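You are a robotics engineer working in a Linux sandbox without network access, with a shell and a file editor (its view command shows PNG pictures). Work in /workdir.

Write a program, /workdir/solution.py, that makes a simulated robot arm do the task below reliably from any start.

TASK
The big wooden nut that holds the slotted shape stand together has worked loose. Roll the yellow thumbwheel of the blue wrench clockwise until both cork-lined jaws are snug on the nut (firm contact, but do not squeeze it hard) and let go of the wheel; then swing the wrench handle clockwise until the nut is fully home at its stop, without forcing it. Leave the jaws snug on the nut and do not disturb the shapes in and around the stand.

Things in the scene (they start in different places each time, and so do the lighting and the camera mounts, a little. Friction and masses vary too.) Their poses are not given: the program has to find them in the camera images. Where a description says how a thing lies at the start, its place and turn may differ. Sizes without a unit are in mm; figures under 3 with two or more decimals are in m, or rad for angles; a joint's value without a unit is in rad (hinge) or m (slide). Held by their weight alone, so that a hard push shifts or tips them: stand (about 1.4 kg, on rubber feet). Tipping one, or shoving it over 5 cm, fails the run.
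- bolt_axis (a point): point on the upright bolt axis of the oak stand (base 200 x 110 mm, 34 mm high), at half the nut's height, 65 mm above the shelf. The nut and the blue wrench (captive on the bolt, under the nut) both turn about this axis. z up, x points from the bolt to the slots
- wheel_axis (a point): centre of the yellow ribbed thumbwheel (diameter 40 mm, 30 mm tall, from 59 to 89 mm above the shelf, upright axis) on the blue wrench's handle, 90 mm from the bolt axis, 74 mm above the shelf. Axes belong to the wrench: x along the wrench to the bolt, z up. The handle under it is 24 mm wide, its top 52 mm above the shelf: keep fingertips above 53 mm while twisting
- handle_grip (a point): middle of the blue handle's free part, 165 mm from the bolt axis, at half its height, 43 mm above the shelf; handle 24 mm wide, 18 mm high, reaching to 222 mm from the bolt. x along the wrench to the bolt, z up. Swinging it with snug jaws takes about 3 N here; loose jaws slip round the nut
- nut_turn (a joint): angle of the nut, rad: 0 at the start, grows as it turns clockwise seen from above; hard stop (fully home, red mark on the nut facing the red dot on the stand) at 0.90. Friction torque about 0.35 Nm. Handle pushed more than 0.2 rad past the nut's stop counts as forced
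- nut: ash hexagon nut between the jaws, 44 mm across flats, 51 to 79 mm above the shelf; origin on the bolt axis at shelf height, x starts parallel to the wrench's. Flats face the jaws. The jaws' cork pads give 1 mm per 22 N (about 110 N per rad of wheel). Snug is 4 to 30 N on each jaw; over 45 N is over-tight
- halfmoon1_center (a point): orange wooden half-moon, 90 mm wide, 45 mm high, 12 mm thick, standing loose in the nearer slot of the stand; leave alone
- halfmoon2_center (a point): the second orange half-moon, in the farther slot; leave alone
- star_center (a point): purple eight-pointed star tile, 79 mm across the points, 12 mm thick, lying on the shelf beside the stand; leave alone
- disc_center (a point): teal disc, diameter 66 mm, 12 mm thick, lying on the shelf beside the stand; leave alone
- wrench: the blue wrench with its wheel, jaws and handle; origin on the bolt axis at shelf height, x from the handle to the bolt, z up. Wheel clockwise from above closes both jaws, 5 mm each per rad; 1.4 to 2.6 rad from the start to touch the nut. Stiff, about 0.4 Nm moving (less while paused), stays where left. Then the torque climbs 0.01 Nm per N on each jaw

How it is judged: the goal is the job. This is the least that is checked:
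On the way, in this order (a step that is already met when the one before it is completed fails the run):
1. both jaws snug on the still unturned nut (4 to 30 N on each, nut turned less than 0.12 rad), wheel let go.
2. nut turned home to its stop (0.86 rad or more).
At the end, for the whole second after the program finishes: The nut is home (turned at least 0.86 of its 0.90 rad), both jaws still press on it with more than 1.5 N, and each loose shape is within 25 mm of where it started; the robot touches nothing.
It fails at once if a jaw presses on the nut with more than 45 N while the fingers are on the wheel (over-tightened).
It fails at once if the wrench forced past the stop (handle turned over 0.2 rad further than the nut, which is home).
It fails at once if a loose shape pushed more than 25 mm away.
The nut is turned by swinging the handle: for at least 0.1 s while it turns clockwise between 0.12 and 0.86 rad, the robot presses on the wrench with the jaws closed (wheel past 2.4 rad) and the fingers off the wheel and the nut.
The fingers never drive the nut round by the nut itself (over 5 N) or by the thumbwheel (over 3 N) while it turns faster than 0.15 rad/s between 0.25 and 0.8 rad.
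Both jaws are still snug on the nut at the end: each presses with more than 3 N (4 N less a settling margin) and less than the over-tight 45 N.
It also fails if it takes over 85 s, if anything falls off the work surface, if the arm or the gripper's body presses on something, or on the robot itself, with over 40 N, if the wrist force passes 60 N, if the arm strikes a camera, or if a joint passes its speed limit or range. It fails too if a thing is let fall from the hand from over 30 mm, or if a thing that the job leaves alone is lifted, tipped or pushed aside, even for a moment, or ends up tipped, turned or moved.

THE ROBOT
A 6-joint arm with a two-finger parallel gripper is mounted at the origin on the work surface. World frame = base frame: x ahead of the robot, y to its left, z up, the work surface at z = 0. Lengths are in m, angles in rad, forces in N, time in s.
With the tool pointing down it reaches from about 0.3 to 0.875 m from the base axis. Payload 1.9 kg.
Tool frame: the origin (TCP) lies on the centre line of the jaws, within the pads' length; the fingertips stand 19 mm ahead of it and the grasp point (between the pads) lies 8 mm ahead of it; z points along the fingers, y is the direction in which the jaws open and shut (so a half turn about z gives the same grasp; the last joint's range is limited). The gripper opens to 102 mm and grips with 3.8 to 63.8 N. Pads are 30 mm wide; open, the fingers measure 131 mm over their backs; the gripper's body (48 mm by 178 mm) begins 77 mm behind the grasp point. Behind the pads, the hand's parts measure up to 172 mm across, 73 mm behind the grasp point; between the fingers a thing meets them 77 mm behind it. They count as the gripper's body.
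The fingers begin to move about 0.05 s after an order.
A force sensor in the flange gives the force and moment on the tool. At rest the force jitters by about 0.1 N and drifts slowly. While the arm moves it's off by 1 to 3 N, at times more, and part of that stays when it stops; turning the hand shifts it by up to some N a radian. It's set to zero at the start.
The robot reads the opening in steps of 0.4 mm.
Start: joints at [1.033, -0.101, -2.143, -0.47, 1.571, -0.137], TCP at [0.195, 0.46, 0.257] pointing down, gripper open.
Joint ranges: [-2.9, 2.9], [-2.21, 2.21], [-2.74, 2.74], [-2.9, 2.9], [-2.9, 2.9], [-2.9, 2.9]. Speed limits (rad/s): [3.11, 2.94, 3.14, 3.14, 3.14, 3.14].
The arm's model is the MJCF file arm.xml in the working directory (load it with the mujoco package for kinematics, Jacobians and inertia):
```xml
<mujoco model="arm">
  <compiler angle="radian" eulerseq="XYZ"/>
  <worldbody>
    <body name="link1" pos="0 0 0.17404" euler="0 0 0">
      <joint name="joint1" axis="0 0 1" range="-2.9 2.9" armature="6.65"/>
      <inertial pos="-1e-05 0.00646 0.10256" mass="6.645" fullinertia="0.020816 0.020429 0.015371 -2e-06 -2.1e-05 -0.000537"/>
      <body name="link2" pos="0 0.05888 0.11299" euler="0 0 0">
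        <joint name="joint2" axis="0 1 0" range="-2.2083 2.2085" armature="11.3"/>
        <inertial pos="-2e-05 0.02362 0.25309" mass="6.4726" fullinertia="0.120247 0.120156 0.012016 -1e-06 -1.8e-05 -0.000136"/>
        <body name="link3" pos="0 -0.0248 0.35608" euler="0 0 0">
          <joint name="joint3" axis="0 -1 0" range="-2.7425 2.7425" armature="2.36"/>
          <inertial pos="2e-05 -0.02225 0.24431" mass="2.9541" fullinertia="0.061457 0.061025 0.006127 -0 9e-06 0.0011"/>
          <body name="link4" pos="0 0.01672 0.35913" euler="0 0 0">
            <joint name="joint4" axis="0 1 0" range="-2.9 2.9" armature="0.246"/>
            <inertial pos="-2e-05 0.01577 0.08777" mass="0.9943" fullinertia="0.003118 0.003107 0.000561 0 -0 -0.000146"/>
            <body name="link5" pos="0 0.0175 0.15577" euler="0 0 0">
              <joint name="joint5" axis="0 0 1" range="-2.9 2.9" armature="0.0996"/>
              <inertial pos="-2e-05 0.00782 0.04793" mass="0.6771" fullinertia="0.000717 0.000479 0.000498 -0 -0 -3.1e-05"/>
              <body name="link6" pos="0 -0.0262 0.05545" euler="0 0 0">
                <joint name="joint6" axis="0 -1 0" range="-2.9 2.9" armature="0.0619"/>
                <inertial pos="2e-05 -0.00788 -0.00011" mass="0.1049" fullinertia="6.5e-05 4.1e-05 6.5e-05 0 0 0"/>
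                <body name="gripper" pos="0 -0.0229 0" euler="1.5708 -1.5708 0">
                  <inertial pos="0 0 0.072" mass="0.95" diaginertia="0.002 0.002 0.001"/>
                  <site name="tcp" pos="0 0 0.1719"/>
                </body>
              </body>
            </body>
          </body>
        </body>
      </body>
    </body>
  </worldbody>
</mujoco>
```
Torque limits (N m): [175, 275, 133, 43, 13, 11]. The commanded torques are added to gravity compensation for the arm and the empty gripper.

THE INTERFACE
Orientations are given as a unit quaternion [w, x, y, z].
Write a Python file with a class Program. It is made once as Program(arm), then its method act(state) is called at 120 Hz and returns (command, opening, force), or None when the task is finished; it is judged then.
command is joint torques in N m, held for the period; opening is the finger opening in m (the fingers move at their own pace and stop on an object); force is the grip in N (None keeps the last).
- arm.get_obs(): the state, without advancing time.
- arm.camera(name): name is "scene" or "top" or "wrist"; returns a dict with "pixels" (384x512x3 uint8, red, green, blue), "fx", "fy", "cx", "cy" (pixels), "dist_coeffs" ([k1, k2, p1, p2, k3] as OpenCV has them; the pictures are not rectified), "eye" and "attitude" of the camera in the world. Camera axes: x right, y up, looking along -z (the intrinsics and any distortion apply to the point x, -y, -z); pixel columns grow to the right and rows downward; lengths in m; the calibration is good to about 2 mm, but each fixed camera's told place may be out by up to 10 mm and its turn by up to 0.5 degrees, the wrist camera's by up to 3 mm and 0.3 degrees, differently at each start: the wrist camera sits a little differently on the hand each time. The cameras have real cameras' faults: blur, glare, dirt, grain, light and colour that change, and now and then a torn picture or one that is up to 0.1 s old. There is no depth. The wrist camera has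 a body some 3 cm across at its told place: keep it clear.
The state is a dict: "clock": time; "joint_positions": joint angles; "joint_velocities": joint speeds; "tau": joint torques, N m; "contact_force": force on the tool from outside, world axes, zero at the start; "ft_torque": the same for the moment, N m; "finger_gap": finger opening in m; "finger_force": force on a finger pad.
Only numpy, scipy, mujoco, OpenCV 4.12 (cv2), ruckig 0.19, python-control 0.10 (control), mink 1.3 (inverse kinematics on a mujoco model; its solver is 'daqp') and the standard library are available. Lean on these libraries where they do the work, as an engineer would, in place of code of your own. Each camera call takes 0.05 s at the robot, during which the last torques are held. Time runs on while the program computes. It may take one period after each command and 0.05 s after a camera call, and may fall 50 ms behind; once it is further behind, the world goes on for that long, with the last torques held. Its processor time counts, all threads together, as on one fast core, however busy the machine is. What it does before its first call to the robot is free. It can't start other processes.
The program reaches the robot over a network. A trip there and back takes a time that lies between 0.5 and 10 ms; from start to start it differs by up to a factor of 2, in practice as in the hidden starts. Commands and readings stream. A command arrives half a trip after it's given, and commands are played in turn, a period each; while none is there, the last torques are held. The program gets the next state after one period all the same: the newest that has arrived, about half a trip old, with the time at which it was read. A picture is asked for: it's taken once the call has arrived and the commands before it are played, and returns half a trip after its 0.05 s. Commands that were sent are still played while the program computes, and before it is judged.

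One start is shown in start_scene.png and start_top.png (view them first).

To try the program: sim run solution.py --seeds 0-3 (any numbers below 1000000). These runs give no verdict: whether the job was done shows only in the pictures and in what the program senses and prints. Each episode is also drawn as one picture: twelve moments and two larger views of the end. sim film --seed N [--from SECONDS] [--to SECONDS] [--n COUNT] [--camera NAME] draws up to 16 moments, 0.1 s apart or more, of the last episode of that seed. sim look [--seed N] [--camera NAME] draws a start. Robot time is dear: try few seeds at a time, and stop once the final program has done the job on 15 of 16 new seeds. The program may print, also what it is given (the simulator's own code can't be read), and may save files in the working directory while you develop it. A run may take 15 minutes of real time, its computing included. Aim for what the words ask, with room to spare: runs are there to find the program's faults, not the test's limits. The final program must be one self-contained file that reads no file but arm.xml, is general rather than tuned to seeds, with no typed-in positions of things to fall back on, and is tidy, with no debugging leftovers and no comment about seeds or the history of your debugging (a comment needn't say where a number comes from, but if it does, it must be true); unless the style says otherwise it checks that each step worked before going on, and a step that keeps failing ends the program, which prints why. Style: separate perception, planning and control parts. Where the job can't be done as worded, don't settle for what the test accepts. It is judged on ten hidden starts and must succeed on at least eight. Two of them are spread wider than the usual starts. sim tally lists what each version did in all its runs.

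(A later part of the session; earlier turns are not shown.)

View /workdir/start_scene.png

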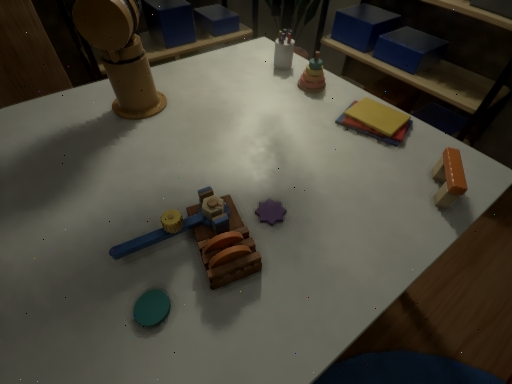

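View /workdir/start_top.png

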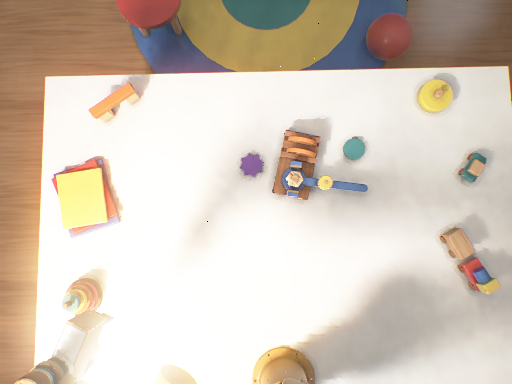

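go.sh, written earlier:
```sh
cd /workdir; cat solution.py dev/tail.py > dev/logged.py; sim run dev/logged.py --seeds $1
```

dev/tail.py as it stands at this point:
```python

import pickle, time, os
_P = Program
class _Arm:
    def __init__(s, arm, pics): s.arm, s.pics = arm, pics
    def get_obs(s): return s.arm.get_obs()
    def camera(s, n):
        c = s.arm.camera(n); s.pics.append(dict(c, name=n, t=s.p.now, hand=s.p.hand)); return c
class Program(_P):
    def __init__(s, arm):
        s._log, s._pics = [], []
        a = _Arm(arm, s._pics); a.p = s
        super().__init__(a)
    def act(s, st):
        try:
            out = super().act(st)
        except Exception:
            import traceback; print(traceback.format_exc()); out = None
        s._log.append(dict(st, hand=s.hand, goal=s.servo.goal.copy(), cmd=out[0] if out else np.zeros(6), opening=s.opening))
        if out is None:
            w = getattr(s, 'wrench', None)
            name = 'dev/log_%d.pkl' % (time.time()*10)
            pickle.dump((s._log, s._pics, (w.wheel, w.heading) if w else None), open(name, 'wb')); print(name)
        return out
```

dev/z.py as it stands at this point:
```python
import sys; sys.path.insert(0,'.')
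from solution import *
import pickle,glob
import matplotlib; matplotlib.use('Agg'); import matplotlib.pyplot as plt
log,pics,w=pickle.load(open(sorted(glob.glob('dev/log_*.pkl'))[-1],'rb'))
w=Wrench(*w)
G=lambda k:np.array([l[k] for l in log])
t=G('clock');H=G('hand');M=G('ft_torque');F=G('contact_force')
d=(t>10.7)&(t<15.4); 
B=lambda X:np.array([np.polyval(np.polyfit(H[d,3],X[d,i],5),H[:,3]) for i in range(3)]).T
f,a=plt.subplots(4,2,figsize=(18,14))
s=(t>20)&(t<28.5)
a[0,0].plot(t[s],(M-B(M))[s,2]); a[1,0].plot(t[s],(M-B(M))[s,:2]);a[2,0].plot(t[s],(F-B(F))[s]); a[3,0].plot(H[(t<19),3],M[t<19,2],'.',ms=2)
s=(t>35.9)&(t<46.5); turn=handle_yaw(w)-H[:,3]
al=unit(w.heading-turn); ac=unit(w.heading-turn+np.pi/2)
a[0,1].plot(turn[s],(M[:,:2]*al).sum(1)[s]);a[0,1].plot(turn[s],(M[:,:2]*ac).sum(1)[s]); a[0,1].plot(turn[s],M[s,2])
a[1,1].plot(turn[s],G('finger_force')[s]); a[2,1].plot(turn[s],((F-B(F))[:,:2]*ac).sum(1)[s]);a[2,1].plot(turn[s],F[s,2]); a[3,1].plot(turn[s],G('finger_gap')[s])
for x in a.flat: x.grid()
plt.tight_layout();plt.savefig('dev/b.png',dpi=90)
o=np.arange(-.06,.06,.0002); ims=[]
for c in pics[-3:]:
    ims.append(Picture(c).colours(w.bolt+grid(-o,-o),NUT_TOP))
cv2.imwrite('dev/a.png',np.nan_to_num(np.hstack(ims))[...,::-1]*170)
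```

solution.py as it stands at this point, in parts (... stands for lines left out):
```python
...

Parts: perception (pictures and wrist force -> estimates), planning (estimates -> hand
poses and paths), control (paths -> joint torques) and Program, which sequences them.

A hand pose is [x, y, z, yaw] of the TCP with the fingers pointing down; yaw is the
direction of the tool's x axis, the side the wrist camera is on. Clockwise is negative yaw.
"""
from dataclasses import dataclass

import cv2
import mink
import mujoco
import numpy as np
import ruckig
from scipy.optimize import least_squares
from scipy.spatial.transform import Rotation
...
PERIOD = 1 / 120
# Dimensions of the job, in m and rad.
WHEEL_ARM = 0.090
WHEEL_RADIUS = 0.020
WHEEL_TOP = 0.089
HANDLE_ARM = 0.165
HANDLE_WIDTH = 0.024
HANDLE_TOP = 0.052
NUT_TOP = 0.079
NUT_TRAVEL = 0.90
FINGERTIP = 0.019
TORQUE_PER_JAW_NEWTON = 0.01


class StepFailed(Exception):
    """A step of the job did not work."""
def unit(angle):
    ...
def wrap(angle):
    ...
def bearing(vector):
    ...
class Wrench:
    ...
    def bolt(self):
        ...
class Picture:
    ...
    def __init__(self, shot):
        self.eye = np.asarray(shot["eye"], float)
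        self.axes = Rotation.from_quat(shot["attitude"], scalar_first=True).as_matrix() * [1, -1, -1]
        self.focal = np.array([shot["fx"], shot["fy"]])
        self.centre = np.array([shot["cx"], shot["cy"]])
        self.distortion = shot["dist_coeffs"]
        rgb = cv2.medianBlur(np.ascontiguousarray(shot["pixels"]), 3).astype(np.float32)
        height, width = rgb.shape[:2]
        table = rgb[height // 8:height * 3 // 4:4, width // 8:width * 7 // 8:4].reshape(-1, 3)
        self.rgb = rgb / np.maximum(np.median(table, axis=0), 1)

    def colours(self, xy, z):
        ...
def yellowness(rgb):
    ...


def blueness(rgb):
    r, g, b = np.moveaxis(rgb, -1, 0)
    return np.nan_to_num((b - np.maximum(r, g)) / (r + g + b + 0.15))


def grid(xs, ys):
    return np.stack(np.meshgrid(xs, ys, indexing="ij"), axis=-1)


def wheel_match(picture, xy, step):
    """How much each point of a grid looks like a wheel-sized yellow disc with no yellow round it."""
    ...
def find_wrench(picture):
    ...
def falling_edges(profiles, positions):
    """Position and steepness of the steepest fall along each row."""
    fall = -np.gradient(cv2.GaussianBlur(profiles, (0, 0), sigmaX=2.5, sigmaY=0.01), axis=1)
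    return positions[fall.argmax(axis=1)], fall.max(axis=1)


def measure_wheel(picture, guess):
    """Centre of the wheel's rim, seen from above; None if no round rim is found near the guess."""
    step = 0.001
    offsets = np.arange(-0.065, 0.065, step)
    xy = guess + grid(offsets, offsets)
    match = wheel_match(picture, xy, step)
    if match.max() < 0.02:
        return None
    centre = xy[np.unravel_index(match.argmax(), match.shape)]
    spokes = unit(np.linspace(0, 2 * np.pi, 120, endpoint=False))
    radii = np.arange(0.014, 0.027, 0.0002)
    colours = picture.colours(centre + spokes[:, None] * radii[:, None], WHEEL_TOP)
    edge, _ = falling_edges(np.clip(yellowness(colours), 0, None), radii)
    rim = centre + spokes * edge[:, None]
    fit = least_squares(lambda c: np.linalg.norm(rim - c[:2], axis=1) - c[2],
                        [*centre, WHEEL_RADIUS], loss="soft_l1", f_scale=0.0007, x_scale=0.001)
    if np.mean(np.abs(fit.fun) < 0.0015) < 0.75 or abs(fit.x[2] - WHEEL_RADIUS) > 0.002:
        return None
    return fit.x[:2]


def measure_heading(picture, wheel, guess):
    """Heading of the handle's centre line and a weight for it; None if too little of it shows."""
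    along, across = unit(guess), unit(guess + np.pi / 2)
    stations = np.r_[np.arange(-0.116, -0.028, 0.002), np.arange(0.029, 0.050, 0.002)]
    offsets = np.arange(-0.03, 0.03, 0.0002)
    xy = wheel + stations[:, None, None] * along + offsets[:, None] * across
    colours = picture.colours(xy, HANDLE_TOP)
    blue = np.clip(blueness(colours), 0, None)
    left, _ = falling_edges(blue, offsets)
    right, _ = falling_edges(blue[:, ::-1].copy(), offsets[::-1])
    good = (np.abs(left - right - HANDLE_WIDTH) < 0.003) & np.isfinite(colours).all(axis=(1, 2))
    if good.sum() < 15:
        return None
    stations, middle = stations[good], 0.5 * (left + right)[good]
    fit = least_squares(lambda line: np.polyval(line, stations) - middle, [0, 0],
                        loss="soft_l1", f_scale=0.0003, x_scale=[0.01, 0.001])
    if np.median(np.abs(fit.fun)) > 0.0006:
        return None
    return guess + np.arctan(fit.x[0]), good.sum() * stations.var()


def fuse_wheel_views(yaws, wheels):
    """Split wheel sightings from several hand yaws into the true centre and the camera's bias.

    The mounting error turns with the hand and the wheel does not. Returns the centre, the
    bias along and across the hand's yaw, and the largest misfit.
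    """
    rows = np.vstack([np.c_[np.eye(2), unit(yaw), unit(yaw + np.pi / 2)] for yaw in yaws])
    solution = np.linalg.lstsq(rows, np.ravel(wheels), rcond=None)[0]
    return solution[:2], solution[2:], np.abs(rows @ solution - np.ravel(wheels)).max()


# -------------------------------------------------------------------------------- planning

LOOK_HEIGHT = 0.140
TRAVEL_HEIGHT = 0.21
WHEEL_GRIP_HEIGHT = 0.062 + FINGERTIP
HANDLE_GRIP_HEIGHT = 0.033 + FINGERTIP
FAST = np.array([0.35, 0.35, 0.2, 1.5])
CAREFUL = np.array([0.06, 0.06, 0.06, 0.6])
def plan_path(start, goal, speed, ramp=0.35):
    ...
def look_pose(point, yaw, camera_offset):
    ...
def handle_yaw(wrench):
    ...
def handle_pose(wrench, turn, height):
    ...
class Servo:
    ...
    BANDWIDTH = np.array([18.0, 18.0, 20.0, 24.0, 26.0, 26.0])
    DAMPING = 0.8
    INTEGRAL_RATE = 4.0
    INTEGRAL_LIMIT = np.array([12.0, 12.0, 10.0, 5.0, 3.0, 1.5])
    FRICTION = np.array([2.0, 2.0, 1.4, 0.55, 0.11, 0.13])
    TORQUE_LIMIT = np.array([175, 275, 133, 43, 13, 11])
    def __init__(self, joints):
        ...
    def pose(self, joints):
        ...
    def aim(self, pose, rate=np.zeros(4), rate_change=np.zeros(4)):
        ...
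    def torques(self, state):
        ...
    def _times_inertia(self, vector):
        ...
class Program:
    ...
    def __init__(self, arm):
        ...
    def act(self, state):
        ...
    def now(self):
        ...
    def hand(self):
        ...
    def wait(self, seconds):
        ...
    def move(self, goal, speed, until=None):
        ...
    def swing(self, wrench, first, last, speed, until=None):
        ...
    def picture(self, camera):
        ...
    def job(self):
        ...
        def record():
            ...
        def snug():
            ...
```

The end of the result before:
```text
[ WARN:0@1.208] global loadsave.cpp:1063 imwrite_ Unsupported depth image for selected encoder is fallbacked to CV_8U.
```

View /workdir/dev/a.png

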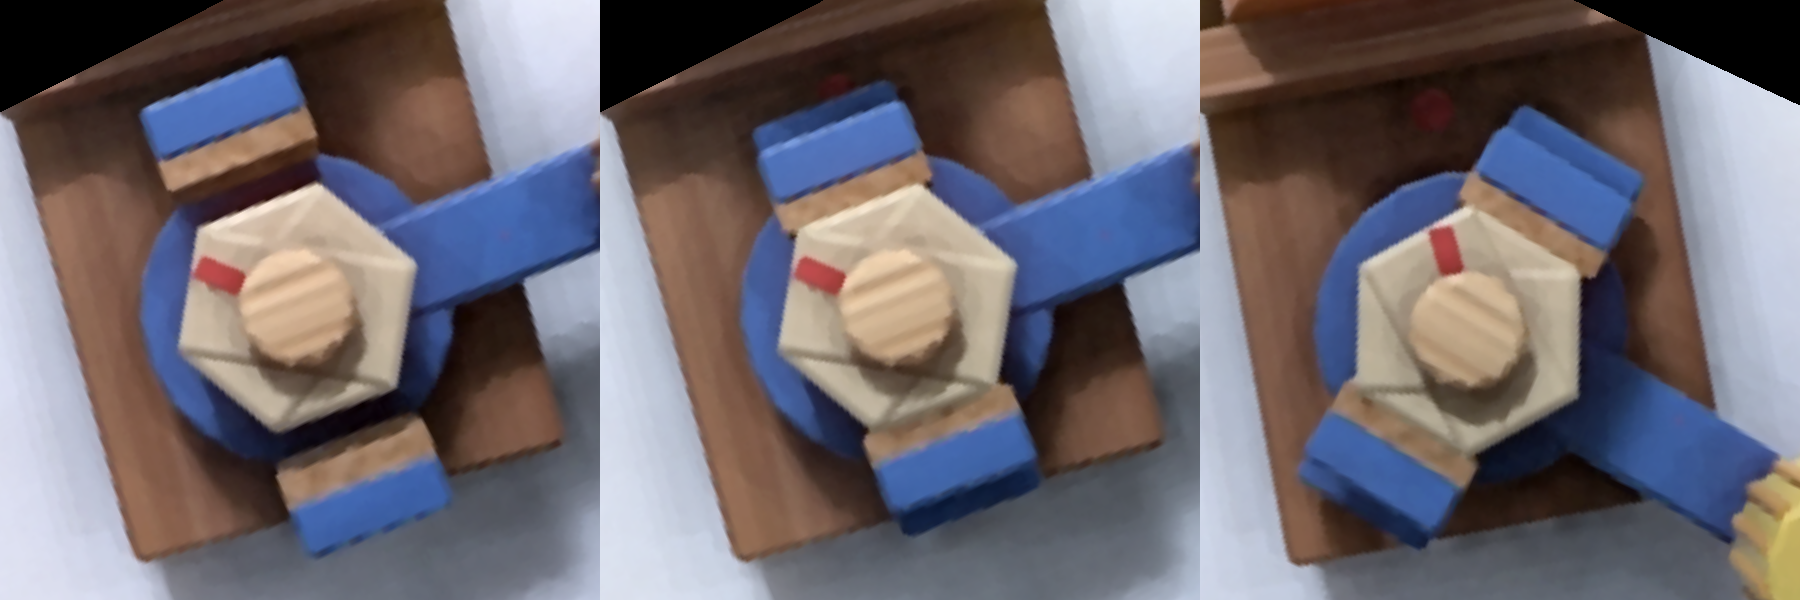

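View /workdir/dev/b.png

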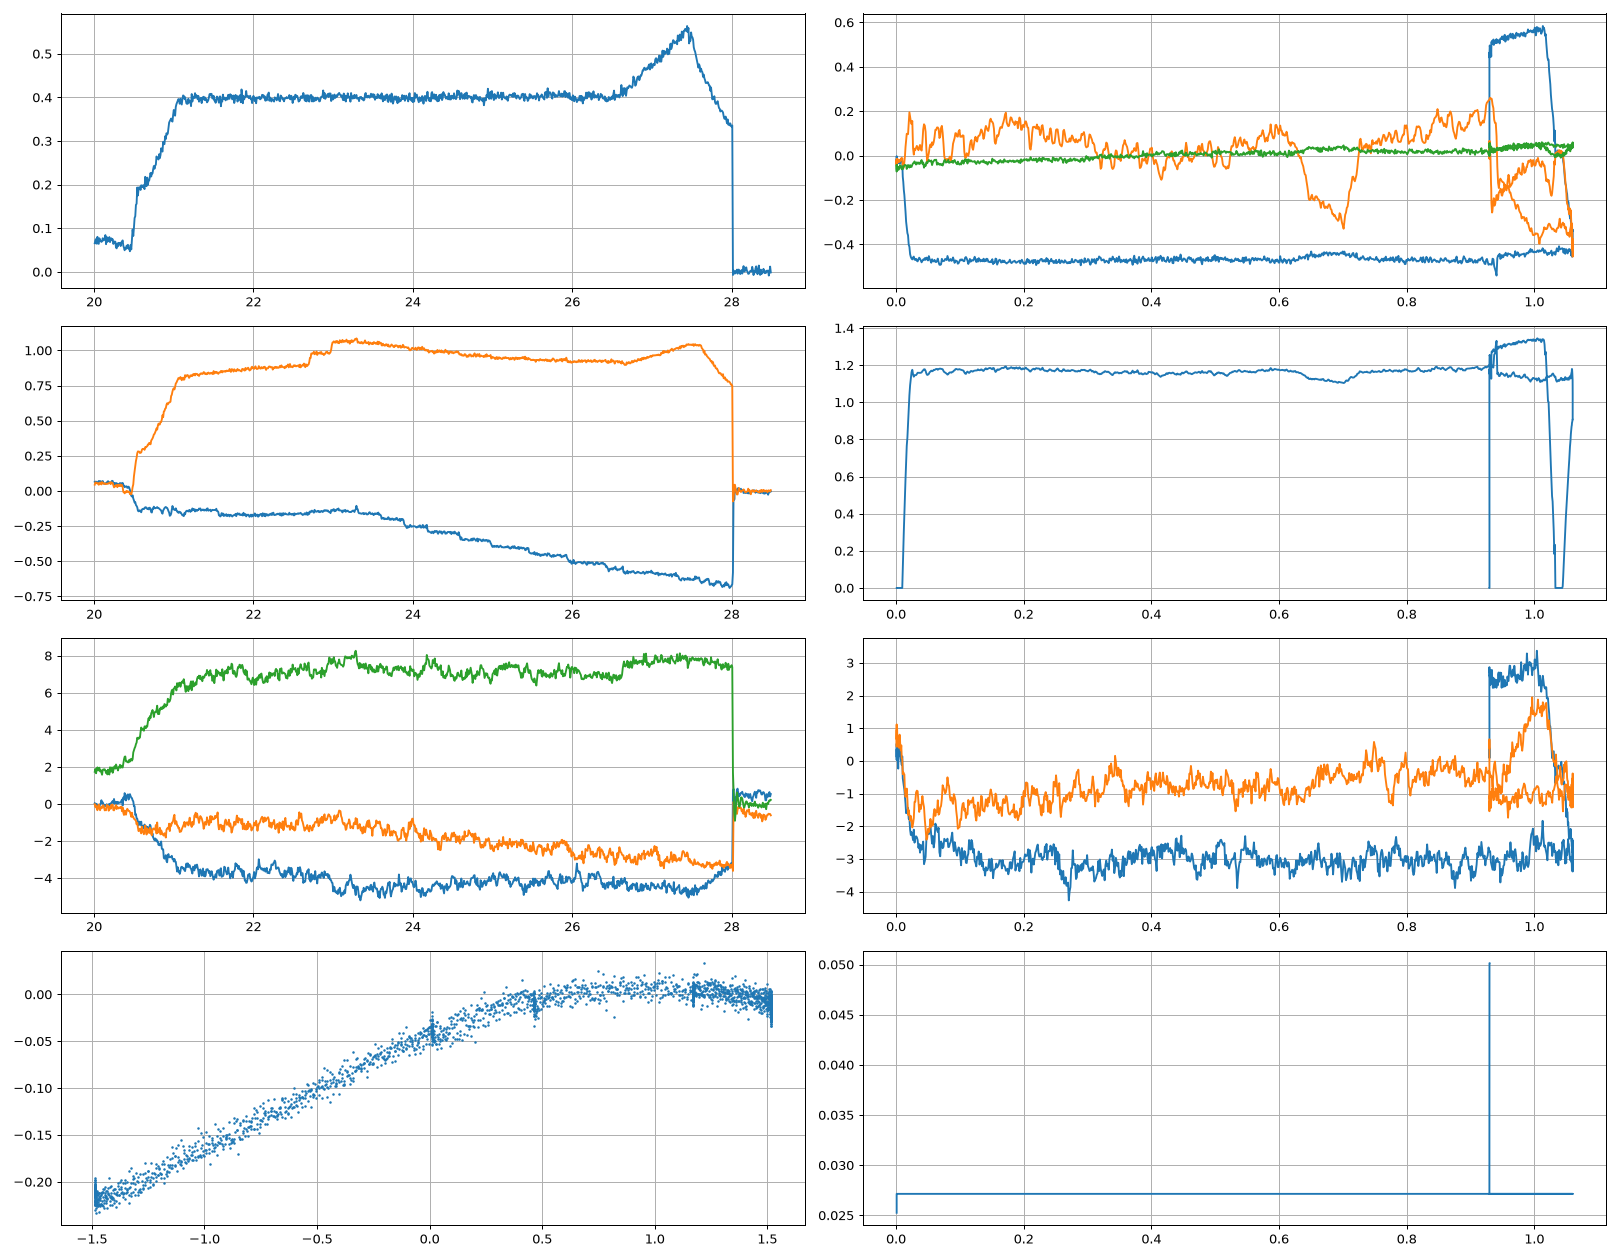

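```bash
cd /workdir; cp solution.py dev/v1.py; python - <<'EOF'
src=open('solution.py').read()
head=src[:src.index('# -------------------------------------------------------------------------------- planning')]
head=head.replace('''NUT_TOP = 0.079
''','''NUT_APOTHEM = 0.022
NUT_TOP = 0.079
STAND_TOP = 0.034
''').replace('''def grid(xs, ys):''','''def redness(rgb):
    r, g, b = np.moveaxis(rgb, -1, 0)
    return np.nan_to_num((r - g - np.abs(g - b)) / (r + g + b + 0.15))


def grid(xs, ys):''').rstrip()+'\n'
rest='''

def measure_nut(picture, wrench):
    """Centre of the hexagon between the jaws; None if no hexagon is found."""
    angles = np.linspace(0, 2 * np.pi, 180, endpoint=False)
    radii = np.arange(0.017, 0.031, 0.0002)
    spokes = unit(angles)
    colours = picture.colours(wrench.bolt + spokes[:, None] * radii[:, None], NUT_TOP)
    edge, _ = falling_edges(np.log(np.nan_to_num(colours[..., 1]) + 0.1), radii)
    outline = wrench.bolt + spokes * edge[:, None]

    def outside(hexagon):
        normals = unit(hexagon[2] + np.pi / 6 + np.arange(6) * np.pi / 3)
        return ((outline - hexagon[:2]) @ normals.T).max(axis=1) - hexagon[3]

    fit = least_squares(outside, [*wrench.bolt, wrench.heading, NUT_APOTHEM], loss="cauchy",
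                        f_scale=0.0004, x_scale=[0.001, 0.001, 0.05, 0.001])
    if np.mean(np.abs(fit.fun) < 0.0007) < 0.5 or abs(fit.x[3] - NUT_APOTHEM) > 0.0015:
        return None
    return fit.x[:2]


def red_bearing(picture, centre, z, radii, sector):
    """Bearing from the centre of a small red patch in a ring sector; None if there is none."""
    red = redness(picture.colours(centre + unit(sector)[:, None] * radii[:, None], z))
    red = cv2.GaussianBlur(red, (0, 0), 1.5) - np.median(red)
    if red.max() < 0.05:
        return None
    _, patches = cv2.connectedComponents((red > 0.5 * red.max()).astype(np.uint8))
    rows, columns = np.nonzero(patches == patches.flat[red.argmax()])
    if not 0.002 < np.ptp(sector[rows]) * radii[columns].mean() < 0.014:
        return None
    return np.average(sector[rows], weights=red[rows, columns])


def measure_turn_left(picture, wrench):
    """Clockwise angle from the nut's red mark to the stand's red dot; None if they are not seen."""
    centre = measure_nut(picture, wrench)
    if centre is None:
        return None
    mark = red_bearing(picture, centre, NUT_TOP, np.arange(0.014, 0.020, 0.0005),
                       wrench.heading + np.arange(-np.pi, np.pi, 0.01))
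    if mark is None:
        return None
    dot = red_bearing(picture, centre, STAND_TOP, np.arange(0.044, 0.066, 0.0005),
                      mark + np.arange(-0.7, 0.3, 0.005))
    return None if dot is None else mark - dot


class WristSensor:
    """Load on the fingers, with the sensor's yaw-dependent offset taken out.

    Level forces come from the tilting moments, which are far steadier than the force channels.
    """

    LEVER = 0.185

    def __init__(self):
        self.offset = [np.polynomial.Polynomial([0.0])] * 4

    @staticmethod
    def raw(state):
        return np.r_[state["ft_torque"], state["contact_force"][2]]

    def calibrate(self, yaws, readings):
        """Learn the offset from raw readings taken while the hand turned in free air."""
        degrees = np.array([4, 4, 5, 2]) if np.ptp(yaws) > 2 else np.ones(4, int)
        self.offset = [np.polynomial.Polynomial.fit(yaws, channel, degree)
                       for channel, degree in zip(np.transpose(readings), degrees)]

    def load(self, state, yaw):
        """Force on the fingers in world axes, and the anticlockwise moment about the hand's axis."""
        mx, my, mz, fz = self.raw(state) - [offset(yaw) for offset in self.offset]
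        return np.array([-my / self.LEVER, mx / self.LEVER, fz]), mz


class TorqueRise:
    """Tells how far a turning torque has climbed above the steady friction that came before."""

    def __init__(self, settle, window, lag):
        self.settle, self.window, self.lag = settle, window, lag
        self.friction = None
        self.rise = 0.0
        self.restart()

    def restart(self):
        """Begin a new stroke; the friction known from earlier strokes is kept."""
        self.angles, self.torques = [], []

    def update(self, angle, torque):
        self.angles.append(angle)
        self.torques.append(torque)
        newest = angle - self.lag
        if newest - self.window > self.angles[0] + self.settle:
            steady = np.abs(np.array(self.angles) - newest + self.window / 2) < self.window / 2
            self.friction = np.median(np.array(self.torques)[steady])
        if self.friction is not None:
            self.rise = np.median(self.torques[-7:]) - self.friction
        return self.rise


# -------------------------------------------------------------------------------- planning

TRAVEL_HEIGHT = 0.21
LOOK_HEIGHT = 0.14
WHEEL_GRIP_HEIGHT = 0.062 + FINGERTIP
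HANDLE_GRIP_HEIGHT = 0.033 + FINGERTIP
SURVEY_YAWS = np.array([1.5, 0.0, -1.5])
TWIST_STROKE = 4.0

# Speed limits for x, y, z and yaw.
FAST = np.array([0.35, 0.35, 0.2, 1.5])
CAREFUL = np.array([0.06, 0.06, 0.06, 1.0])
TWISTING = np.array([0.06, 0.06, 0.06, 0.3])


def timed_path(start, goal, speed, ramp=0.35):
    """Jerk-limited straight path from rest to rest, as a ruckig trajectory."""
    speed = np.atleast_1d(speed)
    request = ruckig.InputParameter(len(speed))
    request.current_position = np.atleast_1d(start)
    request.target_position = np.atleast_1d(goal)
    request.max_velocity = speed
    request.max_acceleration = speed / ramp
    request.max_jerk = 2.5 * speed / ramp ** 2
    request.synchronization = ruckig.Synchronization.Phase
    trajectory = ruckig.Trajectory(len(speed))
    ruckig.Ruckig(len(speed)).calculate(request, trajectory)
    return trajectory


class Line:
    """Straight hand path; at(t) gives the pose and its first two time derivatives."""

    def __init__(self, start, goal, speed):
        self.path = timed_path(start, goal, speed)
        self.duration = self.path.duration

    def at(self, time):
        return tuple(map(np.array, self.path.at_time(time)))


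class Arc:
    """Hand path that turns with the wrench, clockwise about the bolt by `turn`."""

    def __init__(self, start, bolt, turn, speed):
        self.start, self.bolt = start, bolt
        self.path = timed_path(0.0, turn, speed)
        self.duration = self.path.duration

    def at(self, time):
        (turn,), (rate,), (change,) = self.path.at_time(time)
        spoke = self.start[:2] - self.bolt
        radius, angle = np.linalg.norm(spoke), bearing(spoke) - turn
        pose = np.r_[self.bolt + radius * unit(angle), self.start[2], self.start[3] - turn]
        tangent = np.r_[radius * unit(angle - np.pi / 2), 0, -1]
        return pose, rate * tangent, change * tangent


def at_height(pose, height):
    return np.r_[pose[:2], height, pose[3]]


def in_world(vector, yaw):
    """A level vector given along and across the hand's yaw, in world axes."""
    return vector[0] * unit(yaw) + vector[1] * unit(yaw + np.pi / 2)


def look_pose(point, yaw, camera_offset):
    """Hand pose that puts the wrist camera straight above a point."""
    return np.r_[point - in_world(camera_offset, yaw), LOOK_HEIGHT, yaw]


def twist_poses(wrench):
    """Poses above the wheel at both ends of a clockwise stroke centred on the last joint's range."""
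    middle = bearing(wrench.wheel)
    return [np.r_[wrench.wheel, LOOK_HEIGHT, middle + side * TWIST_STROKE / 2] for side in (1, -1)]


def handle_pose(wrench, turn):
    """Pose above the handle, jaws across it, that leaves the last joint room to swing by `turn`."""
    middle = bearing(wrench.bolt) + turn / 2
    yaw = middle + wrap(2 * (wrench.heading - middle)) / 2
    return np.r_[wrench.bolt - HANDLE_ARM * unit(wrench.heading), LOOK_HEIGHT, yaw]


# --------------------------------------------------------------------------------- control

class Compliance:
    """Lets the hand drift along chosen directions until the force on it is the wanted one."""

    GAIN = 0.001
    MAX_SPEED = 0.003
    REACH = np.array([0.008, 0.008, 0.002])

    def __init__(self, directions, wanted):
        self.projection = np.transpose(directions) @ directions
        self.wanted = np.array(wanted, float)
        self.shift = np.zeros(3)

    def update(self, force):
        rate = np.clip(self.GAIN * (force - self.wanted), -self.MAX_SPEED, self.MAX_SPEED)
        self.shift = np.clip(self.shift + PERIOD * self.projection @ rate, -self.REACH, self.REACH)
        return np.r_[self.shift, 0]


class Servo:
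    """Tracks hand poses by inverse kinematics and inertia-shaped joint PID."""

    BANDWIDTH = np.array([18.0, 18.0, 20.0, 24.0, 26.0, 26.0])
    DAMPING = 0.8
    INTEGRAL_RATE = 4.0
    INTEGRAL_LIMIT = np.array([12.0, 12.0, 10.0, 5.0, 3.0, 1.5])
    FRICTION = np.array([2.0, 2.0, 1.4, 0.55, 0.11, 0.13])
    TORQUE_LIMIT = np.array([175, 275, 133, 43, 13, 11])

    def __init__(self, joints):
        self.model = mujoco.MjModel.from_xml_path("arm.xml")
        self.model.opt.gravity[:] = 0
        self.data = mujoco.MjData(self.model)
        self.reference = mink.Configuration(self.model, np.array(joints, float))
        self.task = mink.FrameTask("tcp", "site", position_cost=1.0, orientation_cost=0.3)
        self.limits = [mink.ConfigurationLimit(self.model)]
        self.integral = np.zeros(6)
        self.compliance = None
        self.coasting = False
        self.aim(self.pose(joints))

    def pose(self, joints):
        """Hand pose at these joint angles, with yaw unwrapped to follow the last joint."""
        self.data.qpos[:] = joints
        mujoco.mj_kinematics(self.model, self.data)
        rough = joints[0] - joints[5]
        yaw = rough + wrap(bearing(self.data.site_xmat[0][::3]) - rough)
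        return np.r_[self.data.site_xpos[0], yaw]

    def aim(self, pose, rate=(0, 0, 0, 0), rate_change=(0, 0, 0, 0)):
        """Set the hand pose to track and its first two time derivatives."""
        self.goal, self.rate, self.rate_change = pose, rate, rate_change

    def stiffen(self):
        """End compliance, holding the pose it has drifted to."""
        if self.compliance:
            self.aim(self.goal + np.r_[self.compliance.shift, 0])
        self.compliance = None

    def torques(self, state, force):
        """Joint torques for this period; none while coasting, when joint friction holds the arm."""
        if self.coasting:
            return np.zeros(6)
        pose = self.goal + (self.compliance.update(force) if self.compliance else 0)
        target, velocity, acceleration = self._joint_reference(pose)
        error, slip = target - state["joint_positions"], velocity - state["joint_velocities"]
        self.data.qpos[:], self.data.qvel[:] = state["joint_positions"], velocity
        mujoco.mj_forward(self.model, self.data)
        spring = self._times_inertia(self.BANDWIDTH * error) * self.BANDWIDTH
        damper = self._times_inertia(2 * self.DAMPING * self.BANDWIDTH * slip)
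        self.integral = np.clip(self.integral + self.INTEGRAL_RATE * PERIOD * spring,
                                -self.INTEGRAL_LIMIT, self.INTEGRAL_LIMIT)
        feedforward = (self._times_inertia(acceleration) + self.data.qfrc_bias
                       + self.FRICTION * np.tanh(velocity / 0.004))
        return np.clip(feedforward + spring + damper + self.integral,
                       -self.TORQUE_LIMIT, self.TORQUE_LIMIT)

    def _joint_reference(self, pose):
        down = mink.SO3.from_z_radians(pose[3]) @ mink.SO3.from_x_radians(np.pi)
        self.task.set_target(mink.SE3.from_rotation_and_translation(down, pose[:3]))
        for _ in range(2):
            step = mink.solve_ik(self.reference, [self.task], 1.0, "daqp", 1e-8, limits=self.limits)
            self.reference.integrate_inplace(step, 1.0)
        jacobian = np.zeros((6, 6))
        mujoco.mj_jacSite(self.model, self.reference.data, jacobian[:3], jacobian[3:], 0)
        inverse = np.linalg.inv(jacobian)[:, [0, 1, 2, 5]]
        return self.reference.q, inverse @ self.rate, inverse @ self.rate_change

    def _times_inertia(self, vector):
        product = np.zeros(6)
        mujoco.mj_mulM(self.model, self.data, product, vector)
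        return product


# ------------------------------------------------------------------------------ sequencing

class Program:
    """Runs the job as a generator that yields once per control period."""

    ATTEMPTS = 3
    FULLY_OPEN = 0.102
    CLEARANCE = 0.022           # opening beyond a thing's width while the fingers pass it
    GRIP_FORCE = 55.0
    BUMP_FORCE = 8.0
    JAW_FORCE = 15.0            # aimed for on each jaw, in the middle of the snug range
    WHEEL_PRESS = 4.0           # downward force that helps the stand's feet hold while twisting
    WHEEL_TORQUE_LIMIT = 0.85
    SWING_SPEED, CREEP_SPEED = 0.2, 0.04
    CREEP_ANGLE = 0.12          # last part of the swing, in which the stop is felt for
    OVERTRAVEL = 0.06           # covers the give of the fingers and the cork
    STOP_TORQUE_RISE = 0.07
    SWING_TORQUE_LIMIT = 0.9

    def __init__(self, arm):
        self.arm = arm
        self.state = arm.get_obs()
        self.servo = Servo(self.state["joint_positions"])
        self.sensor = WristSensor()
        self.opening, self.grip = self.FULLY_OPEN, self.GRIP_FORCE
        self.camera_offset = None
        self.camera_bias = np.zeros(2)
        self.steps = self.run()

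    def act(self, state):
        self.state = state
        self.hand = self.servo.pose(state["joint_positions"])
        self.force, self.moment = self.sensor.load(state, self.hand[3])
        try:
            next(self.steps)
        except StopIteration:
            return None
        return self.servo.torques(state, self.force), self.opening, self.grip

    def run(self):
        try:
            wrench = yield from self.locate_wrench()
            yield from self.snug_jaws(wrench)
            yield from self.drive_nut_home(wrench)
            print("Done: the nut is home and the jaws are snug.")
        except StepFailed as reason:
            print(f"Giving up: {reason}.")
            if self.hand[2] < LOOK_HEIGHT - 0.005:
                yield from self.let_go()
        yield from self.wait(0.3)

    # The three steps of the job.

    def locate_wrench(self):
        """Find the wrench with a fixed camera, then survey it closely from three hand yaws."""
        picture = yield from self.picture("wrist")
        self.camera_offset = in_world(picture.eye[:2] - self.hand[:2], -self.hand[3])
        for camera in ("top", "scene", "top"):
            rough = find_wrench((yield from self.picture(camera)))
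            if rough is None:
                continue
            above = look_pose(rough.wheel, bearing(rough.wheel) + SURVEY_YAWS[0], self.camera_offset)
            yield from self.move(at_height(above, TRAVEL_HEIGHT), FAST)
            wrench = yield from self.survey(rough)
            if wrench is not None:
                return wrench
        raise StepFailed("the wrench was not found")

    def snug_jaws(self, wrench):
        """Roll the wheel clockwise until its torque has climbed by the snug amount; let go."""
        first, last = twist_poses(wrench)
        wanted = self.JAW_FORCE * TORQUE_PER_JAW_NEWTON
        torque = TorqueRise(settle=0.4, window=0.4, lag=0.4)

        def snug():
            if self.moment > self.WHEEL_TORQUE_LIMIT:
                raise StepFailed("the wheel is jammed")
            return torque.update(-self.hand[3], self.moment) > wanted

        for _ in range(2):
            yield from self.move(last, FAST)
            yield from self.calibrate_sensor(Line(last, first, CAREFUL))
            yield from self.grasp("wheel", 2 * WHEEL_RADIUS, WHEEL_GRIP_HEIGHT)
            self.servo.compliance = Compliance([[*unit(wrench.heading), 0], [0, 0, 1]],
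                                               [0, 0, self.WHEEL_PRESS])
            torque.restart()
            done = yield from self.move(at_height(last, WHEEL_GRIP_HEIGHT), TWISTING, snug)
            turned = first[3] - self.hand[3]
            yield from self.wait(0.4)
            yield from self.let_go()
            if done:
                print(f"Jaws snug: about {torque.rise / TORQUE_PER_JAW_NEWTON:.0f} N each after "
                      f"{turned:.2f} rad against {torque.friction:.2f} Nm of friction.")
                return
        raise StepFailed("the jaws never closed on the nut")

    def drive_nut_home(self, start):
        """Swing the handle to the nut's stop and check that the red mark faces the red dot."""
        wrench = yield from self.look_again(start)
        turned = wrap(start.heading - wrench.heading)
        if abs(turned) > 0.1:
            raise StepFailed(f"the wrench turned {turned:.2f} rad while its jaws were closed")
        turn_left = NUT_TRAVEL - turned
        torque = TorqueRise(settle=0.02, window=0.025, lag=0.02)
        for _ in range(self.ATTEMPTS):
            wrench, felt = yield from self.swing(wrench, turn_left, torque)
            turn_left = yield from self.look_at_mark(wrench)
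            print(f"Swung {wrap(start.heading - wrench.heading):.3f} rad; stop felt: {felt}; "
                  f"mark to dot: {'not seen' if turn_left is None else f'{turn_left:.3f} rad'}.")
            if turn_left is None:
                if felt:
                    return
                raise StepFailed("the nut's stop was neither felt nor seen")
            if turn_left < (0.04 if felt else 0.015):
                return
            wrench = yield from self.look_again(wrench)
        raise StepFailed("the nut does not reach its stop")

    # Looking.

    def picture(self, camera):
        """Take a picture once the arm has been still for longer than a picture can be old."""
        yield from self.wait(0.3)
        self.servo.coasting = True
        yield
        shot = self.arm.camera(camera)
        self.servo.coasting = False
        return Picture(shot)

    def look_from_above(self, point, yaw, measure):
        """Measure something in a wrist picture taken straight above a point; None if that fails."""
        self.opening = self.FULLY_OPEN
        yield from self.move(look_pose(point, yaw, self.camera_offset - self.camera_bias), FAST)
        for _ in range(self.ATTEMPTS):
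            picture = yield from self.picture("wrist")
            picture.eye[:2] -= in_world(self.camera_bias, yaw)
            result = measure(picture)
            if result is not None:
                return result
        return None

    def survey(self, wrench):
        """Measure the wrench and the wrist camera's bias; None if the views fail or disagree."""
        yaws, sightings = [], []
        for yaw in bearing(wrench.wheel) + np.r_[SURVEY_YAWS, SURVEY_YAWS[:2] - 0.75]:
            sighting = yield from self.look_from_above(
                wrench.wheel, yaw, lambda picture: measure_wrench(picture, wrench))
            if sighting is None:
                continue
            wrench = sighting
            yaws.append(yaw)
            sightings.append(sighting)
            fused = fuse_sightings(yaws, sightings)
            if fused is not None:
                wrench, self.camera_bias = fused
                return wrench
        return None

    def look_again(self, wrench):
        """Measure the wrench after it has been handled."""
        for yaw in bearing(wrench.wheel) + np.array([0.0, 0.8, -0.8]):
            sighting = yield from self.look_from_above(
                wrench.wheel, yaw, lambda picture: measure_wrench(picture, wrench))
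            if sighting is not None:
                return sighting
        raise StepFailed("the wrench is no longer seen where it was left")

    def look_at_mark(self, wrench):
        """How far the nut still has to turn; None if its mark or the dot cannot be made out."""
        for yaw in bearing(wrench.bolt) + np.array([0.5, -0.5]):
            turn_left = yield from self.look_from_above(
                wrench.bolt, yaw, lambda picture: measure_turn_left(picture, wrench))
            if turn_left is not None:
                return turn_left
        return None

    # Handling.

    def swing(self, wrench, turn, torque):
        """Swing the handle by about `turn`; returns the wrench's new pose and if the stop was felt.

        A plain push on the handle can skid the stand. The hand therefore grips the handle, turns
        with it and yields to every force, which leaves a pure couple that the feet resist best.
        """
        above = handle_pose(wrench, turn)
        rehearsal = Arc(above, wrench.bolt, max(turn, 0.3), 3 * self.SWING_SPEED)
        yield from self.move(above, FAST)
        yield from self.calibrate_sensor(rehearsal)
        yield from self.move(above, FAST)
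        yield from self.grasp("handle", HANDLE_WIDTH, HANDLE_GRIP_HEIGHT)
        self.servo.compliance = Compliance(np.eye(3), [0, 0, 0])

        def resistance():
            spoke = self.hand[:2] - wrench.bolt
            total = self.moment + spoke[0] * self.force[1] - spoke[1] * self.force[0]
            if total > self.SWING_TORQUE_LIMIT:
                raise StepFailed("the handle is jammed")
            return total

        def jammed():
            return resistance() > self.SWING_TORQUE_LIMIT

        def at_stop():
            return torque.update(-self.hand[3], resistance()) > self.STOP_TORQUE_RISE

        creep = min(turn, self.CREEP_ANGLE)
        yield from self.follow(Arc(self.servo.goal, wrench.bolt, turn - creep, self.SWING_SPEED), jammed)
        torque.restart()
        felt = yield from self.follow(
            Arc(self.servo.goal, wrench.bolt, creep + self.OVERTRAVEL, self.CREEP_SPEED), at_stop)
        heading = bearing(wrench.bolt - self.hand[:2])
        yield from self.let_go()
        return Wrench(wrench.bolt - WHEEL_ARM * unit(heading), heading), felt

    def calibrate_sensor(self, path):
        """Learn the wrist sensor's offset along a path in free air."""
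        yaws, readings = [], []

        def record():
            yaws.append(self.hand[3])
            readings.append(self.sensor.raw(self.state))

        yield from self.follow(path, record)
        self.sensor.calibrate(yaws, readings)

    def grasp(self, name, width, height):
        """Lower the open fingers round a thing and close them on it."""
        self.opening = width + self.CLEARANCE
        yield from self.wait(0.3)
        if (yield from self.move(at_height(self.servo.goal, height), CAREFUL,
                                 lambda: self.force[2] > self.BUMP_FORCE)):
            raise StepFailed(f"the fingers met something on the way down to the {name}")
        self.opening, self.grip = 0.0, 8.0
        yield from self.wait(0.5)
        self.grip = self.GRIP_FORCE
        yield from self.wait(0.3)
        if abs(self.state["finger_gap"] - width) > 0.005:
            raise StepFailed(f"the fingers did not close on the {name}")

    def let_go(self):
        """Open the fingers and lift them clear."""
        self.servo.stiffen()
        self.servo.aim(self.servo.goal)
        self.opening = min(self.state["finger_gap"] + self.CLEARANCE, self.FULLY_OPEN)
        yield from self.wait(0.5)
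        yield from self.move(at_height(self.servo.goal, LOOK_HEIGHT), CAREFUL)

    # Moving.

    def move(self, goal, speed, until=None):
        return (yield from self.follow(Line(self.servo.goal, goal, speed), until))

    def follow(self, path, until=None):
        """Track a path to its end, or until the condition holds; returns whether it did."""
        start = self.state["clock"]
        while (elapsed := self.state["clock"] - start) < path.duration:
            self.servo.aim(*path.at(elapsed))
            yield
            if until and until():
                self.servo.aim(self.servo.goal)
                return True
        self.servo.aim(path.at(path.duration)[0])
        return False

    def wait(self, seconds):
        end = self.state["clock"] + seconds
        while self.state["clock"] < end:
            yield
'''
i=head.index('def fuse_wheel_views')
head=head[:i]+'''def measure_wrench(picture, guess):
    """The wrench as seen from above its wheel; None if wheel or handle cannot be made out."""
    wheel = measure_wheel(picture, guess.wheel)
    heading = None if wheel is None else measure_heading(picture, wheel, guess.heading)
    return None if heading is None else Wrench(wheel, heading)


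def fuse_sightings(yaws, sightings):
    """The wrench and the camera's bias from three views that agree; None if no three do.

    The camera's mounting error turns with the hand and the wheel does not, which separates them.
    The bias is given along and across the hand's yaw.
    """
    for trio in combinations(range(len(yaws)), 3):
        rows = np.vstack([np.c_[np.eye(2), unit(yaws[i]), unit(yaws[i] + np.pi / 2)] for i in trio])
        wheels = np.ravel([sightings[i].wheel for i in trio])
        headings = [sightings[i].heading for i in trio]
        solution = np.linalg.lstsq(rows, wheels, rcond=None)[0]
        if np.abs(rows @ solution - wheels).max() < 0.0005 and np.ptp(headings) < 0.02:
            return Wrench(solution[:2], np.median(headings)), solution[2:]
    return None
'''
head=head.replace('from dataclasses import dataclass\n','from dataclasses import dataclass\nfrom itertools import combinations\n')
head=head.replace("return guess + np.arctan(fit.x[0]), good.sum() * stations.var()","return guess + np.arctan(fit.x[0])").replace("centre line and a weight for it;","centre line;")
head=head.replace('self.eye = np.asarray(shot["eye"], float)','self.eye = np.array(shot["eye"], float)')
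s=head+rest
s=s.replace('''"""Position and steepness of the steepest fall''','''"""Position of the steepest fall''').replace("return positions[fall.argmax(axis=1)], fall.max(axis=1)","return positions[fall.argmax(axis=1)]").replace(", _ = falling_edges"," = falling_edges")
open('solution.py','w').write(s)
EOF
cat > dev/tail.py <<'EOF'

import pickle, time, os
_P = Program
class _Arm:
    def __init__(s, arm, pics): s.arm, s.pics = arm, pics
    def get_obs(s): return s.arm.get_obs()
    def camera(s, n):
        c = s.arm.camera(n); s.pics.append(dict(c, name=n, t=s.p.state['clock'], hand=s.p.hand)); return c
class Program(_P):
    def __init__(s, arm):
        s._log, s._pics, s._ev = [], [], []
        a = _Arm(arm, s._pics); a.p = s
        super().__init__(a)
    def snug_jaws(s, w):
        s._ev.append(('snug', s.state['clock'], w.wheel, w.heading, s.camera_bias)); return (yield from super().snug_jaws(w))
    def swing(s, w, *a):
        s._ev.append(('swing', s.state['clock'], w.wheel, w.heading, s.camera_bias)); return (yield from super().swing(w, *a))
    def look_at_mark(s, w):
        s._ev.append(('mark', s.state['clock'], w.wheel, w.heading, s.camera_bias)); return (yield from super().look_at_mark(w))
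    def act(s, st):
        try:
            out = super().act(st)
        except Exception:
            import traceback; print(traceback.format_exc()); out = None
        c = s.servo.compliance
        s._log.append(dict(st, hand=s.hand, goal=s.servo.goal.copy(), cmd=out[0] if out else np.zeros(6), opening=s.opening, F=s.force, Mz=s.moment, shift=c.shift.copy() if c else np.zeros(3), comp=bool(c)))
        if out is None:
            name = 'dev/log_%d.pkl' % (time.time()*10)
            pickle.dump((s._log, s._pics, s._ev), open(name, 'wb')); print(name)
        return out
EOF
cat > dev/t2.py <<'EOF'
import sys; sys.path.insert(0,'.')
from solution import *
import pickle,glob
log,pics,w=pickle.load(open(sorted(glob.glob('dev/log_*.pkl'))[0],'rb')); w=Wrench(*w)
for c in pics[-3:-1]: print(measure_nut(Picture(c),w)-w.bolt, measure_turn_left(Picture(c),w))
w2=Wrench(w.bolt+[-.004,0]-.09*unit(w.heading-.9),w.heading-.9)
print(measure_nut(Picture(pics[-1]),w2)-w.bolt, measure_turn_left(Picture(pics[-1]),w2))
EOF
python dev/t2.py
cat > dev/z.py <<'EOF'
import sys; sys.path.insert(0,'.')
from solution import *
import pickle,glob
import matplotlib; matplotlib.use('Agg'); import matplotlib.pyplot as plt
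np.set_printoptions(precision=4,suppress=True)
n=int(sys.argv[1]); files=sorted(glob.glob('dev/log_*.pkl'))[-n:]
f,a=plt.subplots(n,5,figsize=(22,3.4*n+1),squeeze=False); rows=[]
for k,fn in enumerate(files):
    log,pics,ev=pickle.load(open(fn,'rb'))
    G=lambda k:np.array([l[k] for l in log])
    t=G('clock');H=G('hand');F=G('F');Mz=G('Mz');C=G('comp');S=G('shift')
    E={e[0]:e for e in ev[::-1]}
    if 'swing' not in E: print(fn,'no swing'); continue
    w0=Wrench(*E['snug'][2:4]); w=Wrench(*E['swing'][2:4]); bias=E['snug'][4]
    s=C&(t<E['swing'][1]); a[k,0].plot(t[s],Mz[s]); a[k,0].set_title(fn)
    a[k,1].plot(t[s],F[s,:2]@unit(w0.heading),t[s],F[s,:2]@unit(w0.heading+np.pi/2),t[s],F[s,2]); a[k,1].plot(t[s],S[s]*1000,':')
    s=C&(t>E['swing'][1]); sp=H[:,:2]-w.bolt; turn=wrap(w0.heading-np.arctan2(-sp[:,1],-sp[:,0]))
    T=Mz+sp[:,0]*F[:,1]-sp[:,1]*F[:,0]; u=sp/np.linalg.norm(sp,axis=1)[:,None]
    a[k,2].plot(turn[s],T[s],turn[s],Mz[s]); z=s&(turn>.76); a[k,3].plot(turn[z],T[z])
    a[k,4].plot(turn[s],(F[:,:2]*u).sum(1)[s],turn[s],(T-Mz)[s]/.165,turn[s],F[s,2]); a[k,4].plot(turn[s],S[s]*1000,':')
    def P(c):
        p=Picture(c); p.eye[:2]-=in_world(bias,c['hand'][3]); return p
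    wp=[c for c in pics if c['name']=='wrist']
    sel=[[c for c in wp if c['t']<E['snug'][1]][-2],[c for c in wp if c['t']<E['swing'][1]][-1],wp[-1]]
    o=np.arange(-.075,.075,.0004)
    ims=[P(c).colours(w0.bolt+grid(-o,-o),z) for c,z in zip(sel,[STAND_TOP]*3)]
    ims.append(cv2.resize(pics[1]['pixels'][:,64:448],ims[0].shape[:2])/170)
    rows.append(np.clip(np.nan_to_num(np.hstack(ims))[...,::-1]*170,0,255).astype(np.uint8))
    nut=None
    if 'mark' in E: nut=measure_nut(P(wp[-1]),Wrench(*[e for e in ev if e[0]=='mark'][-1][2:4]))
    print(fn,'bolt',w0.bolt,'head %.2f'%w0.heading,'bias',bias*1000,'after twist dbolt',(w.bolt-w0.bolt)*1000,'dhead %.4f'%(w0.heading-w.heading),'end',None if nut is None else (nut-w0.bolt)*1000,'pics',len(pics))
for x in a.flat: x.grid()
plt.tight_layout();plt.savefig('dev/b.png',dpi=85)
cv2.imwrite('dev/a.png',np.vstack(rows))
EOF
bash dev/go.sh 1-2 && python dev/z.py 2
```

View /workdir/dev/a.png

View /workdir/dev/b.png

```text
[-0.00150598  0.00065113] 0.6640029514617689
[-0.0014029   0.00067341] 0.6371661293085925
seed 1: ran (47.3 s, 0.23 s of it while the program computed)
  peaks (forces smoothed over 0.04 s; joint_speed as a share of its limit): {'wrist_N': 7.93, 'joint_speed': 0.53}
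  printed:
    Jaws snug: about 15 N each after 2.04 rad against 0.40 Nm of friction.
    Swung 0.922 rad; stop felt: True; mark to dot: 0.008 rad.
    Done: the nut is home and the jaws are snug.
    dev/log_17992216797.pkl
seed 2: ran (49.03 s, 0.25 s of it while the program computed)
  peaks (forces smoothed over 0.04 s; joint_speed as a share of its limit): {'wrist_N': 7.74, 'joint_speed': 0.53}
  printed:
    Jaws snug: about 15 N each after 2.52 rad against 0.41 Nm of friction.
    Swung 0.920 rad; stop felt: True; mark to dot: -0.001 rad.
    Done: the nut is home and the jaws are snug.
    dev/log_17992216795.pkl
seed 1 drawn, picture: /workdir/pics/film_4_1.png
seed 2 drawn, picture: /workdir/pics/film_4_2.png
2 run
dev/log_17992216795.pkl bolt [ 0.657  -0.0017] head 1.41 bias [-2.0825 -1.6882] after twist dbolt [-0.2193  0.0743] dhead 0.0013 end [-0.25   -0.1273] pics 7
dev/log_17992216797.pkl bolt [0.6155 0.0795] head 1.93 bias [-1.2503  1.3081] after twist dbolt [-0.0337  0.0127] dhead 0.0019 end [ 0.2333 -0.0347] pics 7
Traceback (most recent call last):
  File "/workdir/dev/t2.py", line 7, in <module>
    print(measure_nut(Picture(pics[-1]),w2)-w.bolt, measure_turn_left(Picture(pics[-1]),w2))
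          ~~~~~~~~~~~~~~~~~~~~~~~~~~~~~~~~~^~~~~~~
TypeError: unsupported operand type(s) for -: 'NoneType' and 'float'
```

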